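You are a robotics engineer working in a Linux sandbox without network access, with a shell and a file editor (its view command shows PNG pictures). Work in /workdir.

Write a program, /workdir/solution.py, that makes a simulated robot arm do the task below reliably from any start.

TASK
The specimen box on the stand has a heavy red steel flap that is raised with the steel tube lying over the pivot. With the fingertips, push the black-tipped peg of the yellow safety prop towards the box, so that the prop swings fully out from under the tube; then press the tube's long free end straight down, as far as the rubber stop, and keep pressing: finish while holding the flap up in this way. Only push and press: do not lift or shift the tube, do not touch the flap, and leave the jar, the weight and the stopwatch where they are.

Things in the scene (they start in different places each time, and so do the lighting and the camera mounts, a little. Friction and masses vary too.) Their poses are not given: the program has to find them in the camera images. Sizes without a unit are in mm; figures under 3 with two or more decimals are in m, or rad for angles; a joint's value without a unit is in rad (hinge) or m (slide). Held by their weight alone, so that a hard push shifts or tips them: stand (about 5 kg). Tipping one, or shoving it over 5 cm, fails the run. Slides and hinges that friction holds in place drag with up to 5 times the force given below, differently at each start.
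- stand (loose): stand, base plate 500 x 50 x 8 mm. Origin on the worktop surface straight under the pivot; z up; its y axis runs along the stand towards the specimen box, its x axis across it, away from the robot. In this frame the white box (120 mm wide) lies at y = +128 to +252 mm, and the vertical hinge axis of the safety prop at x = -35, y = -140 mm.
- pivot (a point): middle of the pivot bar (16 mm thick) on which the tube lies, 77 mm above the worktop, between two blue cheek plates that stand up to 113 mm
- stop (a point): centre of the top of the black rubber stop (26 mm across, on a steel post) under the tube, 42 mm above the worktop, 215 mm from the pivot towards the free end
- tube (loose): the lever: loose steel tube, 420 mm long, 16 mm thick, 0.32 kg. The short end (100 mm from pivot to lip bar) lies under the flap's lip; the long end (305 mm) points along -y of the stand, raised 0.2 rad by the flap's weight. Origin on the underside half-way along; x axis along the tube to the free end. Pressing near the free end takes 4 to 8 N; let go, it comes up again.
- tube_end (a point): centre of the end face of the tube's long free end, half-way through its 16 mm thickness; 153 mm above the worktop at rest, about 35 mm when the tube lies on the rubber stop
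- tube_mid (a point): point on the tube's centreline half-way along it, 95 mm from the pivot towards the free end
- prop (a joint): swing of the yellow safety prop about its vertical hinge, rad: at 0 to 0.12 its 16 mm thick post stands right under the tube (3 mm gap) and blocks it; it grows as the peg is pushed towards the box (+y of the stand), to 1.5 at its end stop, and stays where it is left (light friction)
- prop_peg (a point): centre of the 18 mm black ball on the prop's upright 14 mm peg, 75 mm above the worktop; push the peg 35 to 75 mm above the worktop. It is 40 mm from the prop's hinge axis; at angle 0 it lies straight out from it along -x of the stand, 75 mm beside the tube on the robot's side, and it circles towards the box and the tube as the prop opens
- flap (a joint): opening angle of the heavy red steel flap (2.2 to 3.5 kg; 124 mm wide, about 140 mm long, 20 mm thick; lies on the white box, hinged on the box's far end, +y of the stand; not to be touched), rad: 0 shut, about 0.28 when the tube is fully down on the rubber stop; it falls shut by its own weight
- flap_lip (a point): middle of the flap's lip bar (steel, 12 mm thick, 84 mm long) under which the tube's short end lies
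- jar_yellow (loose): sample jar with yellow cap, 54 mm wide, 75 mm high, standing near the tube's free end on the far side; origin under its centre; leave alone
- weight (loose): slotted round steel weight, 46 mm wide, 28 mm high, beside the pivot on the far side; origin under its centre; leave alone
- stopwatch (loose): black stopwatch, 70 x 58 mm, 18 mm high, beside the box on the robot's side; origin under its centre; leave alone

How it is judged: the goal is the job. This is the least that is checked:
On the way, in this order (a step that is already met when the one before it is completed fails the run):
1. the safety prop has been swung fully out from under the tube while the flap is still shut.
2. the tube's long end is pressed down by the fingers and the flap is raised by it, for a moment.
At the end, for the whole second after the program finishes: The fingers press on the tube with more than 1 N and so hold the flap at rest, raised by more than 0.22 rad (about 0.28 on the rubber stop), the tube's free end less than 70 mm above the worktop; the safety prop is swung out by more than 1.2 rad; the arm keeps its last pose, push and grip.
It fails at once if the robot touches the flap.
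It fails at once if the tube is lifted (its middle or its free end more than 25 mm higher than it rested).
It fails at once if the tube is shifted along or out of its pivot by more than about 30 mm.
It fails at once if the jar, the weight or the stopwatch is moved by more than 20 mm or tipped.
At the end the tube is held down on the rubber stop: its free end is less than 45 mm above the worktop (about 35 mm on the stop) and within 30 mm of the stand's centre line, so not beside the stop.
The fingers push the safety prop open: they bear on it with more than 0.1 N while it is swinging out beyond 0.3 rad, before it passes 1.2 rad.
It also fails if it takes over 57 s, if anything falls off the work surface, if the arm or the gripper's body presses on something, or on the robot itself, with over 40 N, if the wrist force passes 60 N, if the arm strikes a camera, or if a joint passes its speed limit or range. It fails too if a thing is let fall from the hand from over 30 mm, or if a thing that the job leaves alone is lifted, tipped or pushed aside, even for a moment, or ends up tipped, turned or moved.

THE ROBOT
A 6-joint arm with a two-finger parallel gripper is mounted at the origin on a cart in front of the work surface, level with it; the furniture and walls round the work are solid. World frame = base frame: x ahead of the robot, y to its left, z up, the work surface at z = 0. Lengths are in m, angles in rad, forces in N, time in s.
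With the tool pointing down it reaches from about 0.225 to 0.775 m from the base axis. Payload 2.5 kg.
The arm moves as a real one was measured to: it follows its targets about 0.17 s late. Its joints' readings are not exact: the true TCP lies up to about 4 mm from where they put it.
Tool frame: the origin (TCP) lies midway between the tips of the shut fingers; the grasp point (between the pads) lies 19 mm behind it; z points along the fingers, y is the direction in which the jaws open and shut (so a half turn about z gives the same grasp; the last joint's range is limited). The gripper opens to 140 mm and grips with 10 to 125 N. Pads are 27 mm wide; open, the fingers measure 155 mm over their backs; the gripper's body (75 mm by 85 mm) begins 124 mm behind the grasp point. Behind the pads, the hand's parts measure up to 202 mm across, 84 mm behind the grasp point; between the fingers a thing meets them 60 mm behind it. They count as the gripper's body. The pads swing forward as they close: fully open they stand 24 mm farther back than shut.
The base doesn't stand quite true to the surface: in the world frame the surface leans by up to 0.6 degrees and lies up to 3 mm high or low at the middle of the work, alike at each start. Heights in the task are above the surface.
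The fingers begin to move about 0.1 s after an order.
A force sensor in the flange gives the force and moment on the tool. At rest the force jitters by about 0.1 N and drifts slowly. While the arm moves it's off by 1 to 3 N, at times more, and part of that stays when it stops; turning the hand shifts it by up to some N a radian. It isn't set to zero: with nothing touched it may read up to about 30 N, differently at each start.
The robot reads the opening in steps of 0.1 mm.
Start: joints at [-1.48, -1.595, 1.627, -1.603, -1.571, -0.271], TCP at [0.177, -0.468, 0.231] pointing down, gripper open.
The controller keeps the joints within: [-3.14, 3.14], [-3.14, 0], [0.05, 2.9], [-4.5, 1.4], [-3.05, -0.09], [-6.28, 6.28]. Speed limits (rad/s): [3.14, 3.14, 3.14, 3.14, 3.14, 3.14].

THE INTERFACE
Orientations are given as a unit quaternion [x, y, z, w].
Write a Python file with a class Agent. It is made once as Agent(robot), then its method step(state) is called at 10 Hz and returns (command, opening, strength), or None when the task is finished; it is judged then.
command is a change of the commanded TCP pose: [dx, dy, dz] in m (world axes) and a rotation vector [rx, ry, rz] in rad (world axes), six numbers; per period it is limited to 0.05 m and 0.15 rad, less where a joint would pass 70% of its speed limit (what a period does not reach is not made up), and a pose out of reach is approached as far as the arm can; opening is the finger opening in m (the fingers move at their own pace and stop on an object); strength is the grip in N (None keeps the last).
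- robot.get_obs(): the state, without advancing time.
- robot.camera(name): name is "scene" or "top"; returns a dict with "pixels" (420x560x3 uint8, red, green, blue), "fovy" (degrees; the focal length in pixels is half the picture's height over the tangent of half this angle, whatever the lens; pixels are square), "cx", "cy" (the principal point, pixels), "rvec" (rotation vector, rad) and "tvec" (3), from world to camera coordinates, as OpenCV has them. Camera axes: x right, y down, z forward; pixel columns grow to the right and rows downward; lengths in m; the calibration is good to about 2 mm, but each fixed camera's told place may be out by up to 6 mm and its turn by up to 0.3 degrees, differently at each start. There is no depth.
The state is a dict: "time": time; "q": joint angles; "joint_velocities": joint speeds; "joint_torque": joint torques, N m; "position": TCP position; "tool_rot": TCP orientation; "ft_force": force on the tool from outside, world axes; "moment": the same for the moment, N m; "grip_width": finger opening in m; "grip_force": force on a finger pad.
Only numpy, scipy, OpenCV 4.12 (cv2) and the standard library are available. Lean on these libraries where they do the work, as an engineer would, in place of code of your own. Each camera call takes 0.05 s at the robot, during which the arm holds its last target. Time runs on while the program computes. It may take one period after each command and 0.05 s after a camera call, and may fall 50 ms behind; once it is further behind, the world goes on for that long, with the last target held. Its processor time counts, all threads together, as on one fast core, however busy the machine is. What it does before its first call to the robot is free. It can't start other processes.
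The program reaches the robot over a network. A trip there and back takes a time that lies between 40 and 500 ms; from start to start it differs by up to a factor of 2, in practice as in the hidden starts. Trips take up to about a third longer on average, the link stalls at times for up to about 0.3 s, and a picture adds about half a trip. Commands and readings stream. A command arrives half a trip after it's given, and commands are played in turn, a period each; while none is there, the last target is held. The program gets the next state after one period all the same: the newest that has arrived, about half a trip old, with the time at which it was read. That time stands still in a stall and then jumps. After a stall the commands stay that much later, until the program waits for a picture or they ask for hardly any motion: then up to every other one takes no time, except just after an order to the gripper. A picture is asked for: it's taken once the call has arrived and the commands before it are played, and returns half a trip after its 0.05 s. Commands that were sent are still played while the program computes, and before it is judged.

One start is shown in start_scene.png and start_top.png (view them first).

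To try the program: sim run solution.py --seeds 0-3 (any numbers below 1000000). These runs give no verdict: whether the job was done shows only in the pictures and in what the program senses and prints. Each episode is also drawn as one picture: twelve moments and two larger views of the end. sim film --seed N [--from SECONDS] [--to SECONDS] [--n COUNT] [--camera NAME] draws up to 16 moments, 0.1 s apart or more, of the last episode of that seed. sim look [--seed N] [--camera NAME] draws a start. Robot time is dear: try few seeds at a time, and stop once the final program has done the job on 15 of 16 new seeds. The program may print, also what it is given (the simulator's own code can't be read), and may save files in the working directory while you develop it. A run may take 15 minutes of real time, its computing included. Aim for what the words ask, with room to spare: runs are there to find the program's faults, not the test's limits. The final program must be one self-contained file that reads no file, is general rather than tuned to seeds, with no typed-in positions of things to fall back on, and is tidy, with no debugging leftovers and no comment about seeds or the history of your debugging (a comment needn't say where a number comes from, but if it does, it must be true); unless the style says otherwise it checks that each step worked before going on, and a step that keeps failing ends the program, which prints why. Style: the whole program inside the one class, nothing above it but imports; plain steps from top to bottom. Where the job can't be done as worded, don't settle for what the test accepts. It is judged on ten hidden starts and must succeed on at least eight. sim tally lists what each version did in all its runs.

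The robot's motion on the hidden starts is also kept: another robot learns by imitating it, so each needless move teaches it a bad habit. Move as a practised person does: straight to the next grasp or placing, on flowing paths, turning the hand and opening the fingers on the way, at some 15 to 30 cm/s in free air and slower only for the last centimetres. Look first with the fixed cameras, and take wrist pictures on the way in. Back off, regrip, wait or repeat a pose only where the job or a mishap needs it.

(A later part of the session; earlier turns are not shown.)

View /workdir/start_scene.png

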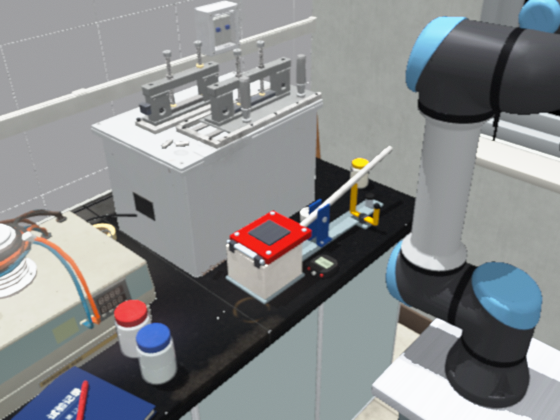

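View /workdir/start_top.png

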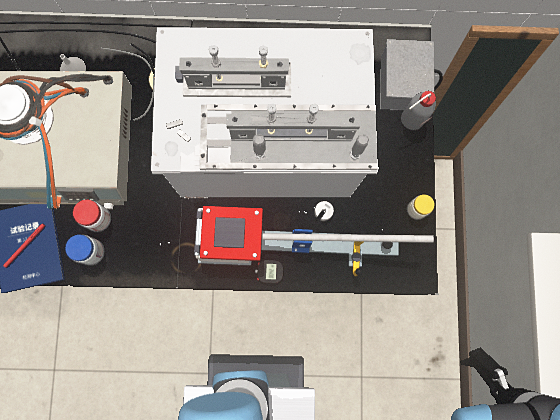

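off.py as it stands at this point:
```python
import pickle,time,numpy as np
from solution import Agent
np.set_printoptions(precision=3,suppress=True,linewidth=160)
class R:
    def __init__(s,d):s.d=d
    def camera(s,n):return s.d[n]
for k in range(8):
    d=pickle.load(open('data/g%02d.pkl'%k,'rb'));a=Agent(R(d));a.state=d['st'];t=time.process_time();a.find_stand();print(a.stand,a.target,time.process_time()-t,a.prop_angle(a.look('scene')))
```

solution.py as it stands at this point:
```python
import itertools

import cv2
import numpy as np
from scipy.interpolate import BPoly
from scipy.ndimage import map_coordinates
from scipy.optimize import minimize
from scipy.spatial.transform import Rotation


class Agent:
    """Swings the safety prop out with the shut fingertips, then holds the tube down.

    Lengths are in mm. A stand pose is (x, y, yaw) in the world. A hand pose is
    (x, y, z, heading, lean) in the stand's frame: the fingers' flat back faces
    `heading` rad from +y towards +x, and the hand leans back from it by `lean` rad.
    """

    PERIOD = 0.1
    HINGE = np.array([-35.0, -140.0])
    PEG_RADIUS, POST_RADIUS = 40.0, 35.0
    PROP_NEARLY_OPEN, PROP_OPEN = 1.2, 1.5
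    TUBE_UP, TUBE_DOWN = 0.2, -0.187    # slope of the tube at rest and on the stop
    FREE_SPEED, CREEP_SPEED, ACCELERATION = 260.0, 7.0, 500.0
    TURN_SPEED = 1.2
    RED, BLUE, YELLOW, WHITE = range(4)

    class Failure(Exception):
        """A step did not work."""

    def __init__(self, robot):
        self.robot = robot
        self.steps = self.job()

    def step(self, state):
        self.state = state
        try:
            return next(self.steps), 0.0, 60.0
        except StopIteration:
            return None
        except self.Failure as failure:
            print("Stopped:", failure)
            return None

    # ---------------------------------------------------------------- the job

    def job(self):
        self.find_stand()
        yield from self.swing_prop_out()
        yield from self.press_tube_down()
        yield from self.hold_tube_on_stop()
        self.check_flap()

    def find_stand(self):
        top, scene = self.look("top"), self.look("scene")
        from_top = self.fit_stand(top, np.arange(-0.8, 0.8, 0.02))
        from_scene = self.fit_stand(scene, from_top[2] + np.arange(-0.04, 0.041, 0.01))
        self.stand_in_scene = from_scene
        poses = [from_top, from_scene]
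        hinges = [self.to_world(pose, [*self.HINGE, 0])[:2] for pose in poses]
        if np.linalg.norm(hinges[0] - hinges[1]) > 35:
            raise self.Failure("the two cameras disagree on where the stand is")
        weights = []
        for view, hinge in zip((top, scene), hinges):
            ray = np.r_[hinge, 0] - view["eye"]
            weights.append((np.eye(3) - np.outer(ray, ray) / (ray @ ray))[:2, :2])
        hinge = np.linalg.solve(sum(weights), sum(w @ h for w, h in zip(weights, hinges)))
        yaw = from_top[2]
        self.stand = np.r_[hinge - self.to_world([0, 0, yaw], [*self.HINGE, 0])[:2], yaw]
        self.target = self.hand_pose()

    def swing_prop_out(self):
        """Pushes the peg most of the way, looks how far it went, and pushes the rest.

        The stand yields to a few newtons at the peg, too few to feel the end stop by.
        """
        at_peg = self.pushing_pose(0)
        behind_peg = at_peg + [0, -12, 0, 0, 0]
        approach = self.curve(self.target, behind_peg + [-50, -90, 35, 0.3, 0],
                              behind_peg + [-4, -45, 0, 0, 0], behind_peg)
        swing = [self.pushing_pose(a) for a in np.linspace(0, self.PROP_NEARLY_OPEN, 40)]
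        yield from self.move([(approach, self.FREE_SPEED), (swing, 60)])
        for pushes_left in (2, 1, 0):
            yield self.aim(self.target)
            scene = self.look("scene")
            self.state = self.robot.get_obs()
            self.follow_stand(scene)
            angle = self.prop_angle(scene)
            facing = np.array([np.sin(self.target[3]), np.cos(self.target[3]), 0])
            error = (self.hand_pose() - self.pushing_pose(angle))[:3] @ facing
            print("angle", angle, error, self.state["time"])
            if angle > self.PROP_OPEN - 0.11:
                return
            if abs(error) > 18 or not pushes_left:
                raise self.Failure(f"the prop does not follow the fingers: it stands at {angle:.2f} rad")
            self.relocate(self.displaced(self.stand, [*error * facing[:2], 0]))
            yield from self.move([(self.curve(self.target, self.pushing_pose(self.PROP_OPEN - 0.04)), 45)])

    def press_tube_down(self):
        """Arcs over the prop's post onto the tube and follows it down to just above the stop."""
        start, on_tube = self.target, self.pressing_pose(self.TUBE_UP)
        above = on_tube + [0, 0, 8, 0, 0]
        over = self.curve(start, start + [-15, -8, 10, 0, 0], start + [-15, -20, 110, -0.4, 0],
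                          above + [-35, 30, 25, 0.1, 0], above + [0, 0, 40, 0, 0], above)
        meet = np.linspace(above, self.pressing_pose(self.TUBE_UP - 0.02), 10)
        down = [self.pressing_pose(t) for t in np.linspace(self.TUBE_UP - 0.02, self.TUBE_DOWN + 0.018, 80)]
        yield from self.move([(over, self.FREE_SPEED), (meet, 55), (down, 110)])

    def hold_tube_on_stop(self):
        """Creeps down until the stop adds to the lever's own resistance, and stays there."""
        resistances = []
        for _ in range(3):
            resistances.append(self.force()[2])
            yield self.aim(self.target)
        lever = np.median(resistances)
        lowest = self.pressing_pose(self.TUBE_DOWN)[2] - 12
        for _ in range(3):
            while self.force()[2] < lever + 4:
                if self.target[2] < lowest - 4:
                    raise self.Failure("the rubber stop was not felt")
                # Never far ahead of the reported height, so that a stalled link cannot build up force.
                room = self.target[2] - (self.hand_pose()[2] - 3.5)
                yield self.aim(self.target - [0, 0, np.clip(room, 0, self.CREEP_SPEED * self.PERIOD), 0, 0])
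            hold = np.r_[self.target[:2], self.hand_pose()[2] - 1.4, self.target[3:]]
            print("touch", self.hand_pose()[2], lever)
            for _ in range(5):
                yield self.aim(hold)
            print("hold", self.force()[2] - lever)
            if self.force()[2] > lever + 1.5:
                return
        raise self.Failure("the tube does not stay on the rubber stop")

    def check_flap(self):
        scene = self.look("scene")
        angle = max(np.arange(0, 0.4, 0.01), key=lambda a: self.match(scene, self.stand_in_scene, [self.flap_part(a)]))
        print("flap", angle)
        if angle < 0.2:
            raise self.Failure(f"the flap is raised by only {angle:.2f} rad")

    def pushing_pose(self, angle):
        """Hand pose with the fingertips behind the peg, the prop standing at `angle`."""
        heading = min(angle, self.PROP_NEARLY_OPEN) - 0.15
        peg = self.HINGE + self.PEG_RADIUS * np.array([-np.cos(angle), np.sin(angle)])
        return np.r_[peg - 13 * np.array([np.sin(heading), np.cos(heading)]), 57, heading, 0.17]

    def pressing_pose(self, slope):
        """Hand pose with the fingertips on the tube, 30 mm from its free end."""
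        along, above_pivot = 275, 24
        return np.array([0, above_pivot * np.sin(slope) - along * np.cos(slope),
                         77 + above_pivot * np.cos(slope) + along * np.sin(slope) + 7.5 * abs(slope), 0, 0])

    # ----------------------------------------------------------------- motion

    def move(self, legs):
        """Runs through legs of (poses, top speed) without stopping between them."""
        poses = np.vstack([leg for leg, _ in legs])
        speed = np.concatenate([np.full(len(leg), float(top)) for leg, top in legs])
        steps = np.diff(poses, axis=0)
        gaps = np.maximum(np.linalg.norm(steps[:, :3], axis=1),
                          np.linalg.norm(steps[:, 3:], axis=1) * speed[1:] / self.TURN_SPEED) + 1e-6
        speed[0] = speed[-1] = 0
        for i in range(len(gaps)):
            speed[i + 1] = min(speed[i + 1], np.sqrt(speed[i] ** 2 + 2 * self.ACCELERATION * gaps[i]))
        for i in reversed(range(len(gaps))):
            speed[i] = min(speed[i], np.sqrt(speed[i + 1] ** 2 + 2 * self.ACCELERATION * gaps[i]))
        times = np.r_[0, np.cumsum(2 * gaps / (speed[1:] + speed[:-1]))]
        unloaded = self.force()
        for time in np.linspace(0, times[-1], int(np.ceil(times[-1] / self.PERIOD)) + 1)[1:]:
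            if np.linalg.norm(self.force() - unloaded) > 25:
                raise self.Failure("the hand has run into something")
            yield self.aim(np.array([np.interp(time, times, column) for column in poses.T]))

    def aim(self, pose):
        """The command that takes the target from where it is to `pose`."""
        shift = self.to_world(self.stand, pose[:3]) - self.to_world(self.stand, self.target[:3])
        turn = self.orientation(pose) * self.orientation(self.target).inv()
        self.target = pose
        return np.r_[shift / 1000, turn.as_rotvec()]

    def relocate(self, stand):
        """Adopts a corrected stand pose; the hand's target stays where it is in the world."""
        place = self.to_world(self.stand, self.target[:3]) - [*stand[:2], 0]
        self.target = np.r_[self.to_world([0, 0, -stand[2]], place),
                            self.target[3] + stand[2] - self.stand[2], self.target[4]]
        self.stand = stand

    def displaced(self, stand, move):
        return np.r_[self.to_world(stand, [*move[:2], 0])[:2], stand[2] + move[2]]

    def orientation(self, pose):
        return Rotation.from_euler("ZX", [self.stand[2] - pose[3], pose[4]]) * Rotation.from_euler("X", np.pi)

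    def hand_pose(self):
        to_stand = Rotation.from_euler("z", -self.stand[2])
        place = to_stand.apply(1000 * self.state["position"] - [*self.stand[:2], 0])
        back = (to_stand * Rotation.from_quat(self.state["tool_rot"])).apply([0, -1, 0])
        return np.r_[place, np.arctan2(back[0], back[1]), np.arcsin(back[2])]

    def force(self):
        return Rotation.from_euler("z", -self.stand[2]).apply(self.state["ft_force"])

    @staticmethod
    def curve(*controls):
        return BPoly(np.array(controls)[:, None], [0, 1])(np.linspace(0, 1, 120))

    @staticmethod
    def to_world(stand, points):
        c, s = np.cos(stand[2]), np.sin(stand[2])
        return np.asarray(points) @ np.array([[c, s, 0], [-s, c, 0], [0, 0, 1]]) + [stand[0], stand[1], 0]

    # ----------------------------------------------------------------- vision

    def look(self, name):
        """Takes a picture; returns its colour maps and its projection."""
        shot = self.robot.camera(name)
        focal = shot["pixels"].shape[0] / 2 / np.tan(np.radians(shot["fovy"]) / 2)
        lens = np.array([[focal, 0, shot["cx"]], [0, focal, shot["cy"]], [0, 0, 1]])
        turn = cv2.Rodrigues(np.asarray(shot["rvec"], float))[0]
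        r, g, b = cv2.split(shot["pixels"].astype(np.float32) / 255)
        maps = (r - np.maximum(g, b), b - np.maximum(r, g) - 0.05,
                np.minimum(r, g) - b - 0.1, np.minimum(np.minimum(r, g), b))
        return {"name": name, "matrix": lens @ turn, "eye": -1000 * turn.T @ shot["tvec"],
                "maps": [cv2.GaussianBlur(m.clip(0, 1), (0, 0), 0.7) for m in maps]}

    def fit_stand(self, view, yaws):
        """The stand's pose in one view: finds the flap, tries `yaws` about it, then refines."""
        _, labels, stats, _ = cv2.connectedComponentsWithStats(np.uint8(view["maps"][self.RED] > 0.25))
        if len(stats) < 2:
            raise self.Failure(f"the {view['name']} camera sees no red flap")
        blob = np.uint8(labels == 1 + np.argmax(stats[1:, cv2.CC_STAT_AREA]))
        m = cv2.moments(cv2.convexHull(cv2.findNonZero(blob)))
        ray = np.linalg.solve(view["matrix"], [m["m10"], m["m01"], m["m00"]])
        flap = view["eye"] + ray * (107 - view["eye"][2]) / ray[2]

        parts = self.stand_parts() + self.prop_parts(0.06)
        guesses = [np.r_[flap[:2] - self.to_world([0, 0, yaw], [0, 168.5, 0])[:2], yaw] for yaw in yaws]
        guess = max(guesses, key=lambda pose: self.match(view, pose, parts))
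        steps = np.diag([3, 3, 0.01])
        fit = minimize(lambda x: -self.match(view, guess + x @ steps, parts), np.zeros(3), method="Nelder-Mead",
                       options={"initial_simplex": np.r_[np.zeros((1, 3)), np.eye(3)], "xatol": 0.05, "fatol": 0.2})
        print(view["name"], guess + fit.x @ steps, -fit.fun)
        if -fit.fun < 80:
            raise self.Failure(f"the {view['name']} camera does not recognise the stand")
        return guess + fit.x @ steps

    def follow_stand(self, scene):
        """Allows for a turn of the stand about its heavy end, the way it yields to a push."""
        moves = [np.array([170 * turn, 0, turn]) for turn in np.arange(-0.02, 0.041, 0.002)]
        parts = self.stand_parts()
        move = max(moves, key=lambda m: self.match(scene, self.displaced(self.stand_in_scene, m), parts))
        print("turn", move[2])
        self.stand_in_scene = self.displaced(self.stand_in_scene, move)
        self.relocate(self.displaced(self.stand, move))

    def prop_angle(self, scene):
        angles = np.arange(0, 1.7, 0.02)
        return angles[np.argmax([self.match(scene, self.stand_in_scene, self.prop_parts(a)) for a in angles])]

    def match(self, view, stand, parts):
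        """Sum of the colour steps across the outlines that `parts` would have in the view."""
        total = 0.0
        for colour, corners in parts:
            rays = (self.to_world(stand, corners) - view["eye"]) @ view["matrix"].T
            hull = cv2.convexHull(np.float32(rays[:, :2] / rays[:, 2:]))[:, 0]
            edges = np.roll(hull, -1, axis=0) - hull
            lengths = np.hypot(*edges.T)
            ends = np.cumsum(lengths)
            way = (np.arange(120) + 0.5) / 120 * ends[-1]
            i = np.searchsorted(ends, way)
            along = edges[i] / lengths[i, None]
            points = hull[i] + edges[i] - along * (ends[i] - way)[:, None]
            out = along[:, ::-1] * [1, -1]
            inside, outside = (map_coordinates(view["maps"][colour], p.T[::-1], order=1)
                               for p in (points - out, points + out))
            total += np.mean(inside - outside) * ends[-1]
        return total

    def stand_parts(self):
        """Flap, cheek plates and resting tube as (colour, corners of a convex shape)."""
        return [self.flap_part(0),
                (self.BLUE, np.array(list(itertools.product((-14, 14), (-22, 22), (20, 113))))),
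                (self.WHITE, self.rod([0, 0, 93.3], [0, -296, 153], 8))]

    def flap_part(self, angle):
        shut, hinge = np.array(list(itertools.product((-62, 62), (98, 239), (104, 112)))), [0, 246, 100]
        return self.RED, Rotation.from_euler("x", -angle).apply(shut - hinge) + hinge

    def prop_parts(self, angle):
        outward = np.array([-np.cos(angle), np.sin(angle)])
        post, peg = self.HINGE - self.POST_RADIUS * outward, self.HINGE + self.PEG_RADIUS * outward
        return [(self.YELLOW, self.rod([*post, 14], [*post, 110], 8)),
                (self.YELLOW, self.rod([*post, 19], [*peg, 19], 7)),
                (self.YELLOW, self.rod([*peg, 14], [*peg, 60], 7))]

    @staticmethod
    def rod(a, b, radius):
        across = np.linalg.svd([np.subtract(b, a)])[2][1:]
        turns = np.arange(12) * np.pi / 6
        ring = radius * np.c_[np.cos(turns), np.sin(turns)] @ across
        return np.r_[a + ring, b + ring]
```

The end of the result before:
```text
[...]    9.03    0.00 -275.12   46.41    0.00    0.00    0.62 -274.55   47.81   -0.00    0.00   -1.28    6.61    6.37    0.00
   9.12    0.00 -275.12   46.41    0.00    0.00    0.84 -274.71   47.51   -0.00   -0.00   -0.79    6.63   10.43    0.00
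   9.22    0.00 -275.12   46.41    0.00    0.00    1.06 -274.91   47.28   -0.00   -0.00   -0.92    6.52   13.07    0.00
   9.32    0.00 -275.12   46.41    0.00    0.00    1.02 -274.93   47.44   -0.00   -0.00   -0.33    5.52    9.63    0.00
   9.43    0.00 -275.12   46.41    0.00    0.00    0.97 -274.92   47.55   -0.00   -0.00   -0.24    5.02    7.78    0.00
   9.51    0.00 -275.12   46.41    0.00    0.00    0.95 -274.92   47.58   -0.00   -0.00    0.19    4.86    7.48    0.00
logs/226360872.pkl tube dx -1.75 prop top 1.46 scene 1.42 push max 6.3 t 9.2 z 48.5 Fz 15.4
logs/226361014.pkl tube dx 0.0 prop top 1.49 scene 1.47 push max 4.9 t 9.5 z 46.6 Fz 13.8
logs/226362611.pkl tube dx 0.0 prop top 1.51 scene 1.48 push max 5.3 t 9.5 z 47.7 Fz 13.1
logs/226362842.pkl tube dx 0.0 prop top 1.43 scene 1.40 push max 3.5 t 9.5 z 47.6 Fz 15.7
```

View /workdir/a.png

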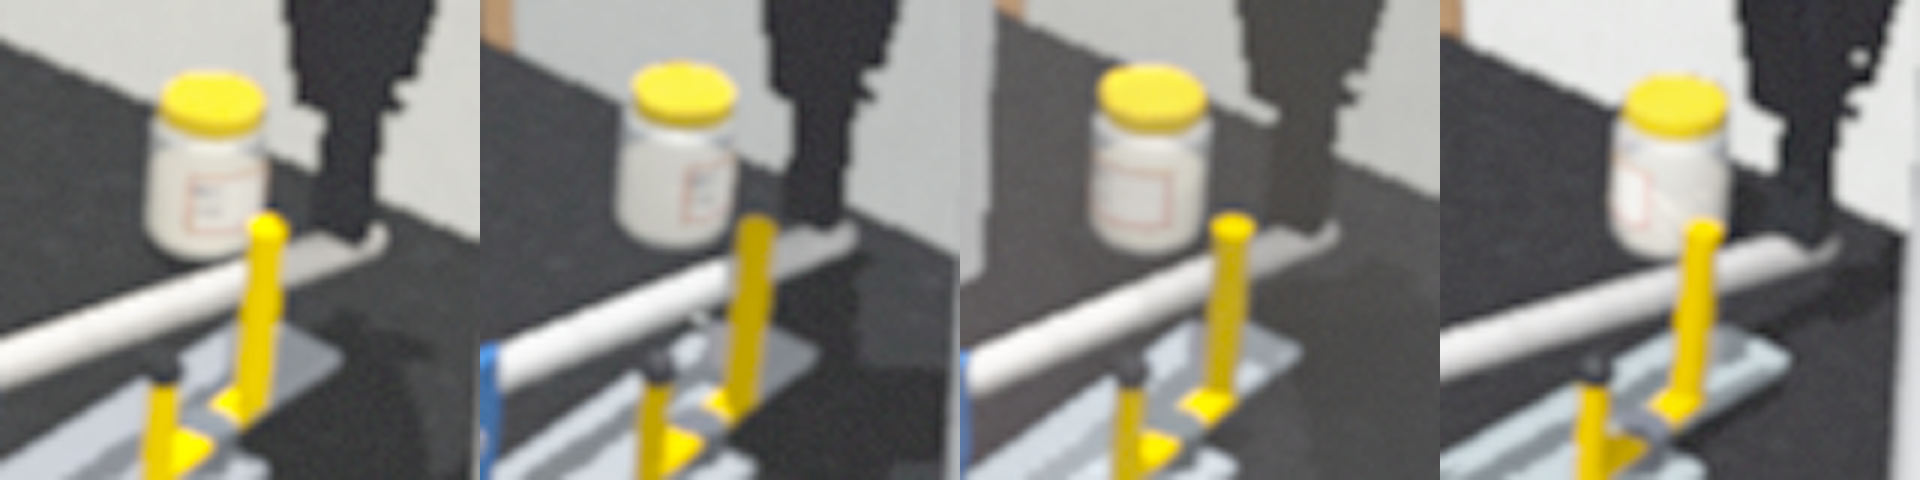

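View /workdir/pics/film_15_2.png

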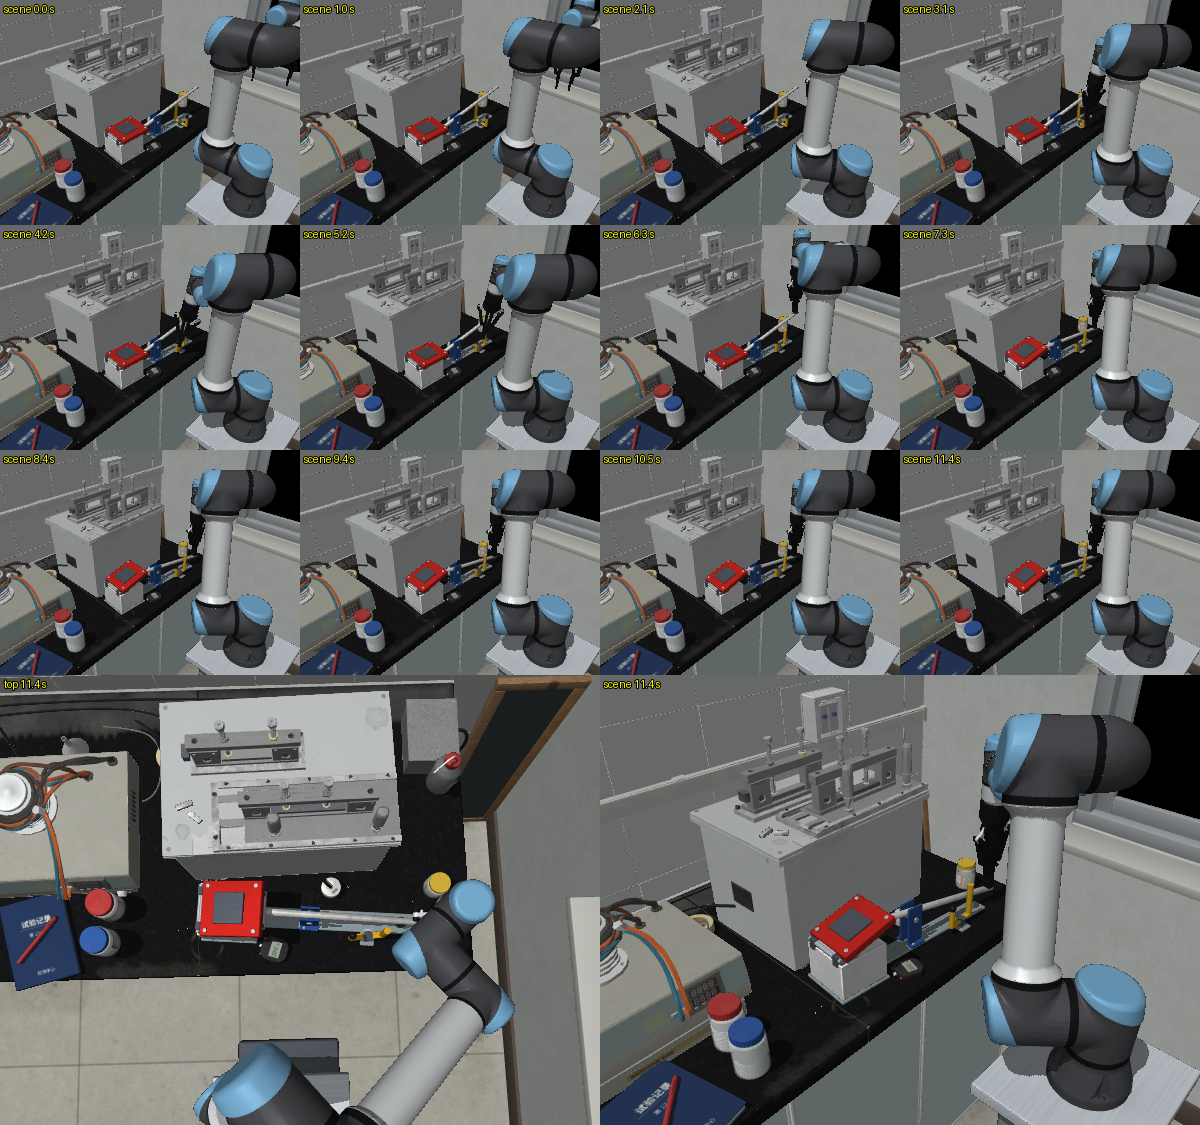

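```bash
cd /workdir; python3 - <<'E'
import re
s=open('solution.py').read()
s=re.sub(r'^ *print\((view|"angle"|"turn"|"touch"|"hold"|"flap").*\n','',s,flags=re.M)
a=s.index("    def job(");b=s.index("    def pushing_pose")
s=s[:a]+'''    def job(self):
        self.find_stand()
        prop = yield from self.swing_prop_out()
        yield from self.press_tube_down()
        push = yield from self.hold_tube_on_stop()
        flap = self.check_flap()
        print(f"Done: prop out at {prop:.2f} rad, flap up at {flap:.2f} rad, {push:.0f} N added on the stop.")

    def find_stand(self):
        """Fits the stand in both cameras and trusts each only across its line of sight."""
        top, scene = self.look("top"), self.look("scene")
        in_top = self.fit_stand(top, np.arange(-0.8, 0.8, 0.02))
        yaw = in_top[2]
        self.stand_in_scene = self.fit_stand(scene, yaw + np.arange(-0.04, 0.041, 0.01))
        hinges = [self.to_world(pose, [*self.HINGE, 0])[:2] for pose in (in_top, self.stand_in_scene)]
        if np.linalg.norm(hinges[0] - hinges[1]) > 35:
            raise self.Failure("the two cameras disagree on where the stand is")
        weights = []
        for view, hinge in zip((top, scene), hinges):
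            ray = np.r_[hinge, 0] - view["eye"]
            weights.append((np.eye(3) - np.outer(ray, ray) / (ray @ ray))[:2, :2])
        hinge = np.linalg.solve(sum(weights), sum(w @ h for w, h in zip(weights, hinges)))
        self.stand = self.displaced([*hinge, yaw], [*-self.HINGE, 0])
        self.target = self.hand_pose()

    def swing_prop_out(self):
        """Pushes the peg most of the way, looks how far it went, and pushes the rest.

        The stand yields to a few newtons at the peg, too few to feel the end stop by.
        Where the peg is seen while the fingers touch it also corrects the stand's pose.
        """
        behind_peg = self.pushing_pose(0) + [0, -12, 0, 0, 0]
        approach = self.curve(self.target, behind_peg + [-50, -90, 35, 0.3, 0],
                              behind_peg + [-4, -45, 0, 0, 0], behind_peg)
        swing = [self.pushing_pose(a) for a in np.linspace(0, self.PROP_NEARLY_OPEN, 40)]
        yield from self.move([(approach, self.FREE_SPEED), (swing, 60)])
        for pushes_left in (2, 1, 0):
            yield self.aim(self.target)
            scene = self.look("scene")
            self.state = self.robot.get_obs()
            self.follow_stand(scene)
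            angle = self.prop_angle(scene)
            facing = np.array([np.sin(self.target[3]), np.cos(self.target[3]), 0])
            error = (self.hand_pose() - self.pushing_pose(angle))[:3] @ facing
            if abs(error) > 18:
                break
            self.relocate(self.displaced(self.stand, error * facing))
            if angle > self.PROP_OPEN - 0.13:
                return angle
            if pushes_left:
                rest = self.curve(self.target, self.pushing_pose(self.PROP_OPEN - 0.04))
                yield from self.move([(rest, 45)])
        raise self.Failure(f"the prop does not follow the fingers: it stands at {angle:.2f} rad")

    def press_tube_down(self):
        """Arcs over the prop's post onto the tube and follows it down to just above the stop."""
        start, above = self.target, self.pressing_pose(self.TUBE_UP) + [0, 0, 8, 0, 0]
        over = self.curve(start, start + [-15, -8, 10, 0, 0], start + [-15, -20, 110, -0.4, 0],
                          above + [-35, 30, 25, 0.1, 0], above + [0, 0, 40, 0, 0], above)
        down = [self.pressing_pose(t) for t in np.linspace(self.TUBE_UP - 0.02, self.TUBE_DOWN + 0.018, 80)]
        yield from self.move([(over, self.FREE_SPEED), (self.curve(above, down[0]), 55), (down, 110)])

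    def hold_tube_on_stop(self):
        """Creeps down until the stop adds to the lever's own resistance, and stays there."""
        creep = np.array([0, 0, -self.CREEP_SPEED * self.PERIOD, 0, 0])
        resistances = []
        for _ in range(3):
            resistances.append(self.force()[2])
            yield self.aim(self.target + creep)
        lever = np.median(resistances)
        lowest = self.pressing_pose(self.TUBE_DOWN)[2] - 16
        for _ in range(3):
            while self.force()[2] < lever + 4:
                if self.target[2] < lowest:
                    raise self.Failure("the rubber stop was not felt")
                # Never far ahead of the reported height, so that a stalled link cannot build up force.
                lead = self.hand_pose()[2] - self.target[2]
                yield self.aim(self.target + creep * np.clip((3.5 - lead) / -creep[2], 0, 1))
            hold = np.r_[self.target[:2], self.hand_pose()[2] - 1.4, self.target[3:]]
            for _ in range(5):
                yield self.aim(hold)
            push = self.force()[2] - lever
            if push > 2:
                return push
        raise self.Failure("the tube does not stay on the rubber stop")

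    def check_flap(self):
        scene = self.look("scene")
        angle = max(np.arange(0, 0.4, 0.01),
                    key=lambda a: self.match(scene, self.stand_in_scene, [self.flap_part(a)]))
        if angle < 0.22:
            raise self.Failure(f"the flap is raised by only {angle:.2f} rad")
        return angle

'''+s[b:]
s=s.replace("30 mm from its free end","35 mm from its free end").replace("= 275, 24","= 270, 24")
s=s.replace('''the prop standing at `angle`."""''','''the prop standing at `angle`.

        The fingers face a little outside the peg's path; facing inside it would wedge the peg.
        """''')
s=s.replace('''    def displaced(self, stand, move):
''','''    def displaced(self, stand, move):
        """The stand pose after a shift and turn (x, y, yaw) given in its own frame."""
''')
s=s.replace('''    def curve(*controls):
''','''    def curve(*controls):
        """Poses along the Bezier curve with these control poses."""
''')
s=s.replace('''        return angles[np.argmax([self.match(scene, self.stand_in_scene, self.prop_parts(a)) for a in angles])]''','''        return max(angles, key=lambda a: self.match(scene, self.stand_in_scene, self.prop_parts(a)))''')
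open('solution.py','w').write(s)
E
sed -n 1,45p solution.py; sed -n '/def pushing_pose/,/def look/p' solution.py; python3 off.py | head -3; sim run solution.py --seeds 100-103
```

```text
import itertools

import cv2
import numpy as np
from scipy.interpolate import BPoly
from scipy.ndimage import map_coordinates
from scipy.optimize import minimize
from scipy.spatial.transform import Rotation


class Agent:
    """Swings the safety prop out with the shut fingertips, then holds the tube down.

    Lengths are in mm. A stand pose is (x, y, yaw) in the world. A hand pose is
    (x, y, z, heading, lean) in the stand's frame: the fingers' flat back faces
    `heading` rad from +y towards +x, and the hand leans back from it by `lean` rad.
    """

    PERIOD = 0.1
    HINGE = np.array([-35.0, -140.0])
    PEG_RADIUS, POST_RADIUS = 40.0, 35.0
    PROP_NEARLY_OPEN, PROP_OPEN = 1.2, 1.5
    TUBE_UP, TUBE_DOWN = 0.2, -0.187    # slope of the tube at rest and on the stop
    FREE_SPEED, CREEP_SPEED, ACCELERATION = 260.0, 7.0, 500.0
    TURN_SPEED = 1.2
    RED, BLUE, YELLOW, WHITE = range(4)

    class Failure(Exception):
        """A step did not work."""

    def __init__(self, robot):
        self.robot = robot
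        self.steps = self.job()

    def step(self, state):
        self.state = state
        try:
            return next(self.steps), 0.0, 60.0
        except StopIteration:
            return None
        except self.Failure as failure:
            print("Stopped:", failure)
            return None

    # ---------------------------------------------------------------- the job
    def pushing_pose(self, angle):
        """Hand pose with the fingertips behind the peg, the prop standing at `angle`.

        The fingers face a little outside the peg's path; facing inside it would wedge the peg.
        """
        heading = min(angle, self.PROP_NEARLY_OPEN) - 0.15
        peg = self.HINGE + self.PEG_RADIUS * np.array([-np.cos(angle), np.sin(angle)])
        return np.r_[peg - 13 * np.array([np.sin(heading), np.cos(heading)]), 57, heading, 0.17]

    def pressing_pose(self, slope):
        """Hand pose with the fingertips on the tube, 35 mm from its free end."""
        along, above_pivot = 270, 24
        return np.array([0, above_pivot * np.sin(slope) - along * np.cos(slope),
                         77 + above_pivot * np.cos(slope) + along * np.sin(slope) + 7.5 * abs(slope), 0, 0])

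    # ----------------------------------------------------------------- motion

    def move(self, legs):
        """Runs through legs of (poses, top speed) without stopping between them."""
        poses = np.vstack([leg for leg, _ in legs])
        speed = np.concatenate([np.full(len(leg), float(top)) for leg, top in legs])
        steps = np.diff(poses, axis=0)
        gaps = np.maximum(np.linalg.norm(steps[:, :3], axis=1),
                          np.linalg.norm(steps[:, 3:], axis=1) * speed[1:] / self.TURN_SPEED) + 1e-6
        speed[0] = speed[-1] = 0
        for i in range(len(gaps)):
            speed[i + 1] = min(speed[i + 1], np.sqrt(speed[i] ** 2 + 2 * self.ACCELERATION * gaps[i]))
        for i in reversed(range(len(gaps))):
            speed[i] = min(speed[i], np.sqrt(speed[i + 1] ** 2 + 2 * self.ACCELERATION * gaps[i]))
        times = np.r_[0, np.cumsum(2 * gaps / (speed[1:] + speed[:-1]))]
        unloaded = self.force()
        for time in np.linspace(0, times[-1], int(np.ceil(times[-1] / self.PERIOD)) + 1)[1:]:
            if np.linalg.norm(self.force() - unloaded) > 25:
                raise self.Failure("the hand has run into something")
            yield self.aim(np.array([np.interp(time, times, column) for column in poses.T]))

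    def aim(self, pose):
        """The command that takes the target from where it is to `pose`."""
        shift = self.to_world(self.stand, pose[:3]) - self.to_world(self.stand, self.target[:3])
        turn = self.orientation(pose) * self.orientation(self.target).inv()
        self.target = pose
        return np.r_[shift / 1000, turn.as_rotvec()]

    def relocate(self, stand):
        """Adopts a corrected stand pose; the hand's target stays where it is in the world."""
        place = self.to_world(self.stand, self.target[:3]) - [*stand[:2], 0]
        self.target = np.r_[self.to_world([0, 0, -stand[2]], place),
                            self.target[3] + stand[2] - self.stand[2], self.target[4]]
        self.stand = stand

    def displaced(self, stand, move):
        """The stand pose after a shift and turn (x, y, yaw) given in its own frame."""
        return np.r_[self.to_world(stand, [*move[:2], 0])[:2], stand[2] + move[2]]

    def orientation(self, pose):
        return Rotation.from_euler("ZX", [self.stand[2] - pose[3], pose[4]]) * Rotation.from_euler("X", np.pi)

    def hand_pose(self):
        to_stand = Rotation.from_euler("z", -self.stand[2])
        place = to_stand.apply(1000 * self.state["position"] - [*self.stand[:2], 0])
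        back = (to_stand * Rotation.from_quat(self.state["tool_rot"])).apply([0, -1, 0])
        return np.r_[place, np.arctan2(back[0], back[1]), np.arcsin(back[2])]

    def force(self):
        return Rotation.from_euler("z", -self.stand[2]).apply(self.state["ft_force"])

    @staticmethod
    def curve(*controls):
        """Poses along the Bezier curve with these control poses."""
        return BPoly(np.array(controls)[:, None], [0, 1])(np.linspace(0, 1, 120))

    @staticmethod
    def to_world(stand, points):
        c, s = np.cos(stand[2]), np.sin(stand[2])
        return np.asarray(points) @ np.array([[c, s, 0], [-s, c, 0], [0, 0, 1]]) + [stand[0], stand[1], 0]

    # ----------------------------------------------------------------- vision

    def look(self, name):
[499.339 -70.899  -0.036] [-307.718 -408.193  231.199    1.173   -0.   ] 0.20487582999999998 0.08
[515.174 -74.534  -0.08 ] [-305.504 -419.009  231.199    1.129   -0.   ] 0.20169885399999998 0.04
[508.379 -91.023   0.041] [-346.513 -362.75   231.199    1.25    -0.   ] 0.19321077200000003 0.0
seed 100: ran (11.02 s, 0.1 s of it while the program computed)
  peaks (forces smoothed over 0.04 s; joint_speed as a share of its limit): {'wrist_N': 18.91, 'joint_speed': 0.41}
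  printed:
    Done: prop out at 1.44 rad, flap up at 0.30 rad, 10 N added on the stop.
seed 101: ran (11.73 s, 0.18 s of it while the program computed)
  peaks (forces smoothed over 0.04 s; joint_speed as a share of its limit): {'wrist_N': 20.49, 'joint_speed': 0.41}
  printed:
    Done: prop out at 1.46 rad, flap up at 0.29 rad, 8 N added on the stop.
seed 102: ran (10.69 s, 0.09 s of it while the program computed)
  peaks (forces smoothed over 0.04 s; joint_speed as a share of its limit): {'wrist_N': 16.75, 'joint_speed': 0.41}
  printed:
    Done: prop out at 1.42 rad, flap up at 0.29 rad, 9 N added on the stop.
seed 103: ran (11.24 s, 0.09 s of it while the program computed)
  peaks (forces smoothed over 0.04 s; joint_speed as a share of its limit): {'wrist_N': 18.5, 'joint_speed': 0.4}
  printed:
    Done: prop out at 1.44 rad, flap up at 0.28 rad, 7 N added on the stop.
seed 100 drawn, picture: /workdir/pics/film_19_100.png
seed 101 drawn, picture: /workdir/pics/film_19_101.png
seed 102 drawn, picture: /workdir/pics/film_19_102.png
seed 103 drawn, picture: /workdir/pics/film_19_103.png
4 run
```

```bash
cd /workdir; sim run solution.py --seeds 104-109 | grep -v drawn
```

View /workdir/pics/film_19_101.png

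```text
seed 104: ran (11.23 s, 0.22 s of it while the program computed)
  peaks (forces smoothed over 0.04 s; joint_speed as a share of its limit): {'wrist_N': 19.46, 'joint_speed': 0.42}
  printed:
    Done: prop out at 1.46 rad, flap up at 0.28 rad, 8 N added on the stop.
seed 105: ran (10.58 s, 0.08 s of it while the program computed)
  peaks (forces smoothed over 0.04 s; joint_speed as a share of its limit): {'wrist_N': 18.82, 'joint_speed': 0.41}
  printed:
    Done: prop out at 1.44 rad, flap up at 0.29 rad, 8 N added on the stop.
seed 106: ran (10.97 s, 0.16 s of it while the program computed)
  peaks (forces smoothed over 0.04 s; joint_speed as a share of its limit): {'wrist_N': 18.09, 'joint_speed': 0.4}
  printed:
    Done: prop out at 1.44 rad, flap up at 0.29 rad, 6 N added on the stop.
seed 107: ran (11.13 s, 0.22 s of it while the program computed)
  peaks (forces smoothed over 0.04 s; joint_speed as a share of its limit): {'wrist_N': 18.75, 'joint_speed': 0.4}
  printed:
    Done: prop out at 1.44 rad, flap up at 0.28 rad, 8 N added on the stop.
seed 108: ran (11.48 s, 0.12 s of it while the program computed)
  peaks (forces smoothed over 0.04 s; joint_speed as a share of its limit): {'wrist_N': 21.89, 'joint_speed': 0.42}
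  printed:
    Done: prop out at 1.44 rad, flap up at 0.29 rad, 8 N added on the stop.
seed 109: ran (11.26 s, 0.11 s of it while the program computed)
  peaks (forces smoothed over 0.04 s; joint_speed as a share of its limit): {'wrist_N': 21.67, 'joint_speed': 0.41}
  printed:
    Done: prop out at 1.42 rad, flap up at 0.29 rad, 9 N added on the stop.
6 run
```

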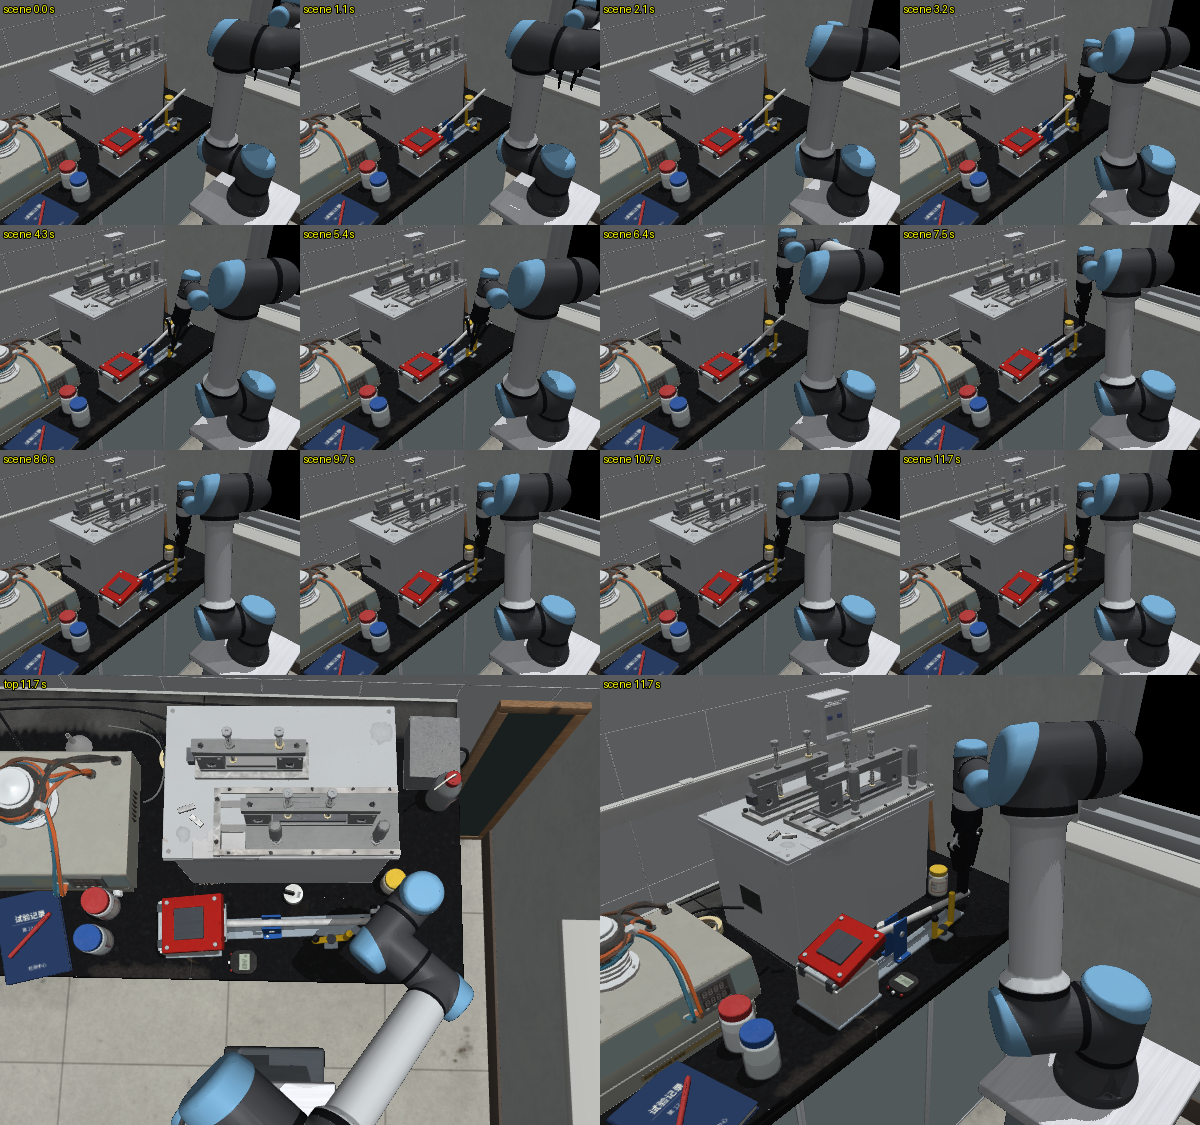

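```bash
cd /workdir; sim run solution.py --seeds 110-115 | grep -v drawn; sim tally; python3 - <<'E'
import cv2,glob,numpy as np
T=[]
for s in range(100,116):
    I=cv2.imread(glob.glob('pics/film_*_%d.png'%s)[-1]);c=cv2.resize(I[840:1040,770:1030],None,fx=1.9,fy=1.9,interpolation=cv2.INTER_CUBIC);T.append(np.uint8(255*(c/255)**.7))
cv2.imwrite('a.png',np.vstack([np.hstack(T[i:i+4]) for i in range(0,16,4)]))
E
```

View /workdir/a.png

```text
seed 110: ran (10.87 s, 0.23 s of it while the program computed)
  peaks (forces smoothed over 0.04 s; joint_speed as a share of its limit): {'wrist_N': 17.54, 'joint_speed': 0.4}
  printed:
    Done: prop out at 1.42 rad, flap up at 0.30 rad, 9 N added on the stop.
seed 111: ran (11.39 s, 0.22 s of it while the program computed)
  peaks (forces smoothed over 0.04 s; joint_speed as a share of its limit): {'wrist_N': 20.22, 'joint_speed': 0.4}
  printed:
    Done: prop out at 1.44 rad, flap up at 0.29 rad, 8 N added on the stop.
seed 112: ran (11.13 s, 0.23 s of it while the program computed)
  peaks (forces smoothed over 0.04 s; joint_speed as a share of its limit): {'wrist_N': 20.85, 'joint_speed': 0.43}
  printed:
    Done: prop out at 1.44 rad, flap up at 0.29 rad, 7 N added on the stop.
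seed 113: ran (10.84 s, 0.1 s of it while the program computed)
  peaks (forces smoothed over 0.04 s; joint_speed as a share of its limit): {'wrist_N': 18.8, 'joint_speed': 0.4}
  printed:
    Done: prop out at 1.46 rad, flap up at 0.28 rad, 10 N added on the stop.
seed 114: ran (10.77 s, 0.12 s of it while the program computed)
  peaks (forces smoothed over 0.04 s; joint_speed as a share of its limit): {'wrist_N': 17.46, 'joint_speed': 0.4}
  printed:
    Done: prop out at 1.40 rad, flap up at 0.29 rad, 6 N added on the stop.
seed 115: ran (11.43 s)
  peaks (forces smoothed over 0.04 s; joint_speed as a share of its limit): {'wrist_N': 22.63, 'joint_speed': 0.42}
  printed:
    Done: prop out at 1.42 rad, flap up at 0.30 rad, 8 N added on the stop.
6 run
version 1, grab.py: 8 runs, on seeds 0-7; peak wrist force 0 N, highest fall 0 mm, largest shift of a thing to be left alone 0 mm
version 2, dev.py: 1 runs, on seeds 0; peak wrist force 7 N, highest fall 0 mm, largest shift of a thing to be left alone 0 mm
version 3, dev.py: 1 runs, on seeds 0; peak wrist force 7 N, highest fall 0 mm, largest shift of a thing to be left alone 0 mm
version 4, dev.py: 1 runs, on seeds 0; peak wrist force 36 N, highest fall 0 mm, largest shift of a thing to be left alone 0 mm
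version 5, dev.py: 4 runs, on seeds 1-4; peak wrist force 23 N, highest fall 0 mm, largest shift of a thing to be left alone 0 mm
version 6, solution.py as it stands: 16 runs, on seeds 100-115; peak wrist force 23 N, highest fall 0 mm, largest shift of a thing to be left alone 0 mm
```

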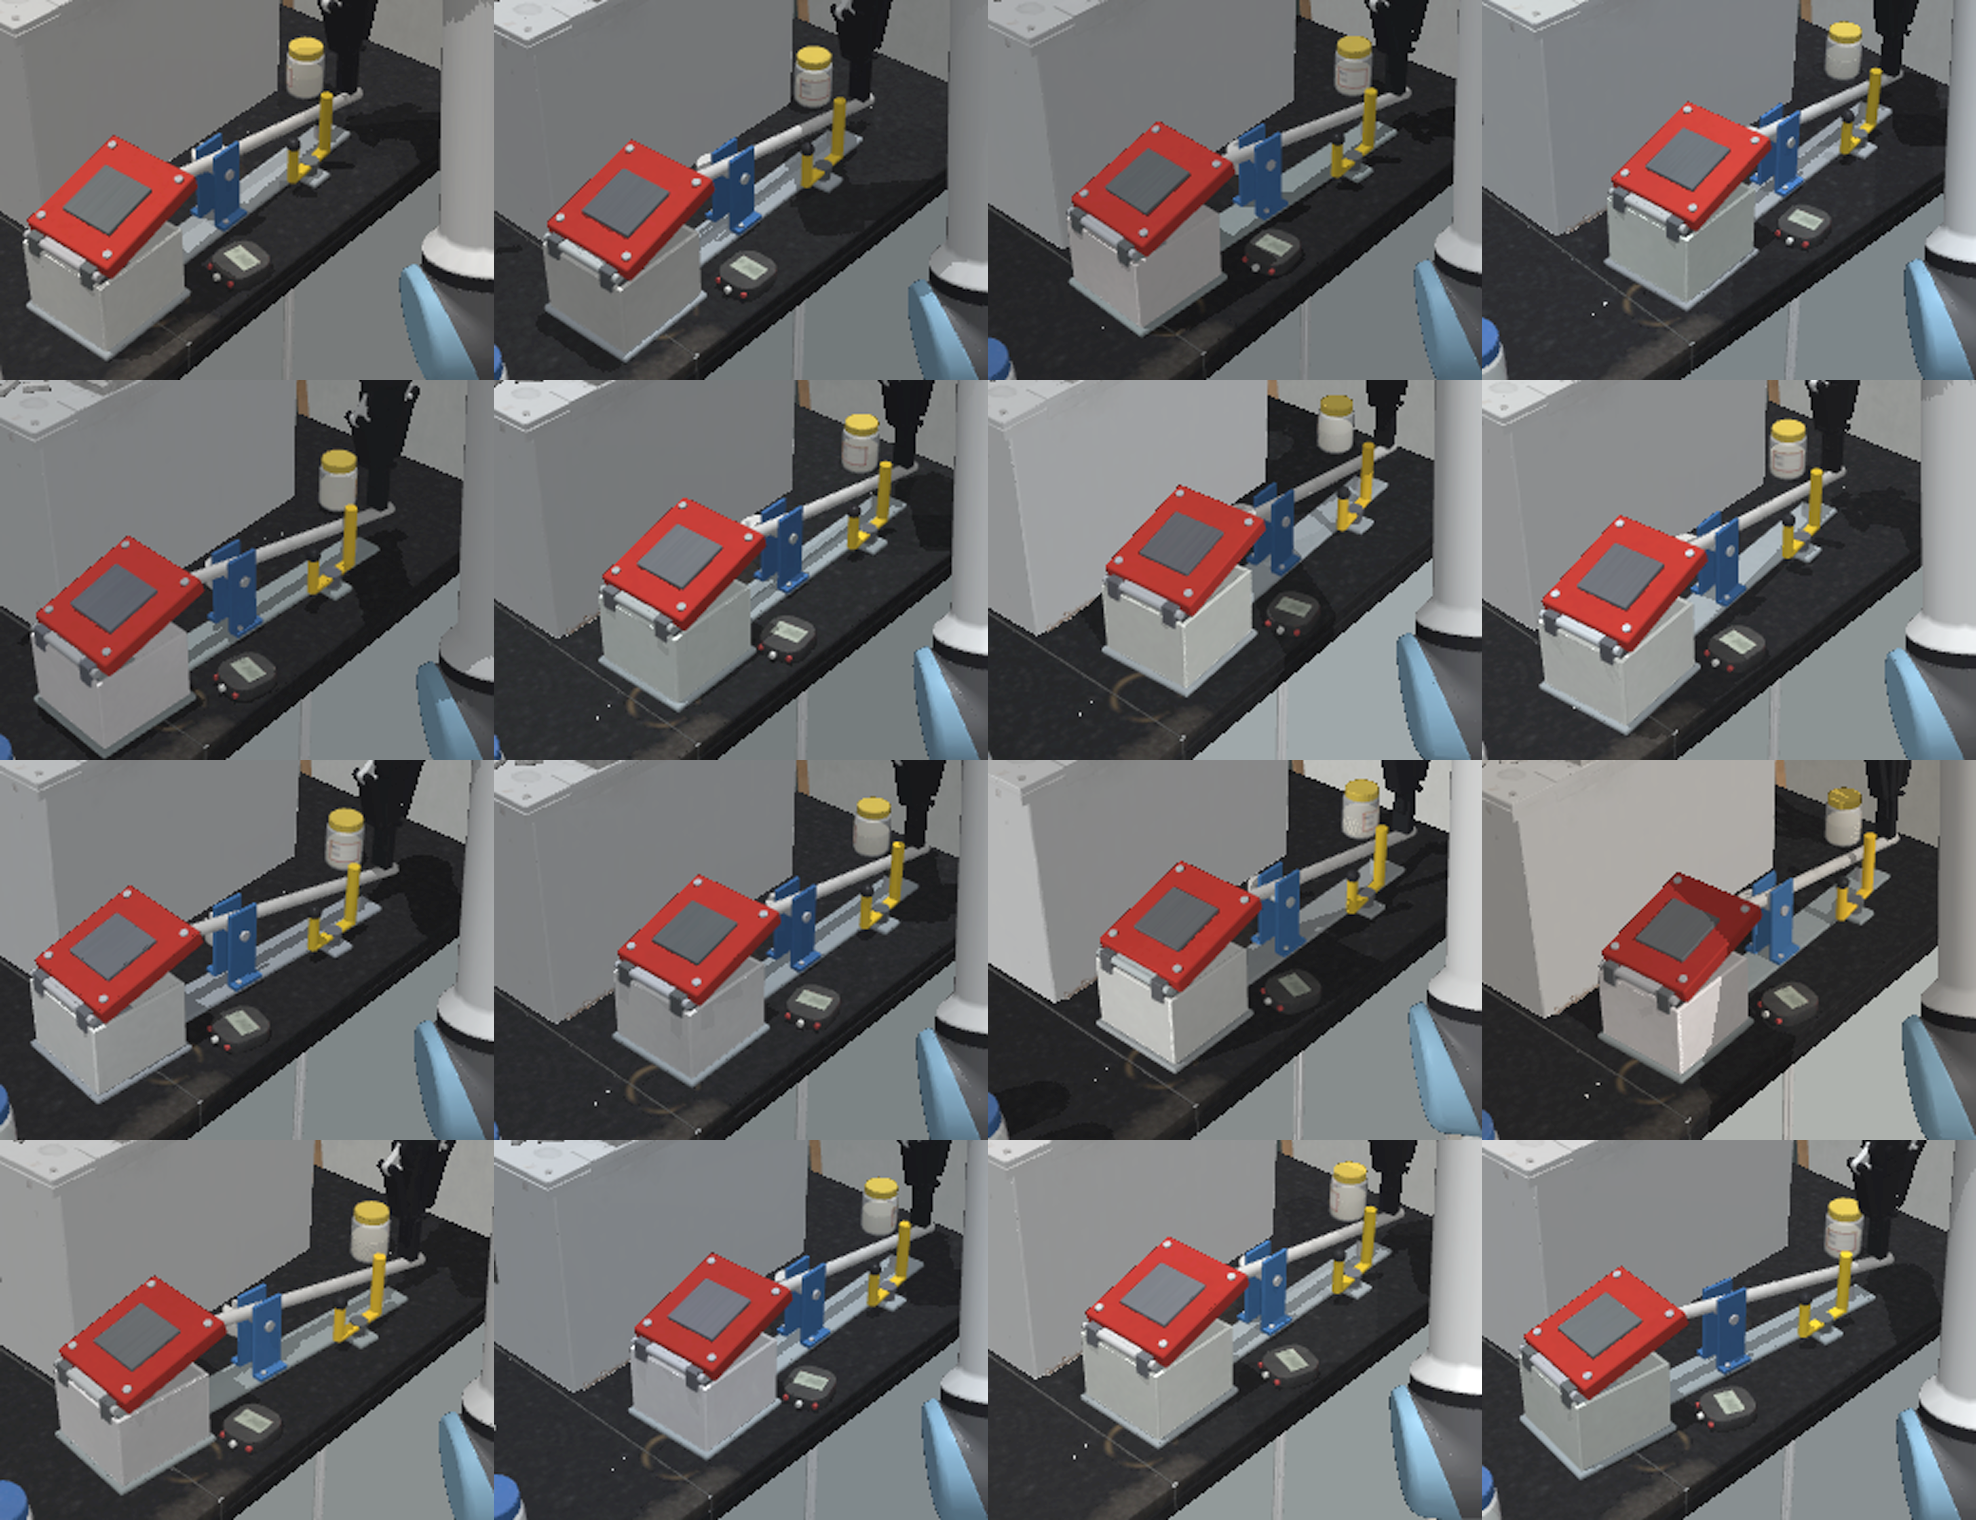

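```bash
cd /workdir; grep -nE 'print|open\(|seed' solution.py; wc -l solution.py
```

```text
42:            print("Stopped:", failure)
53:        print(f"Done: prop out at {prop:.2f} rad, flap up at {flap:.2f} rad, {push:.0f} N added on the stop.")
304 solution.py
```

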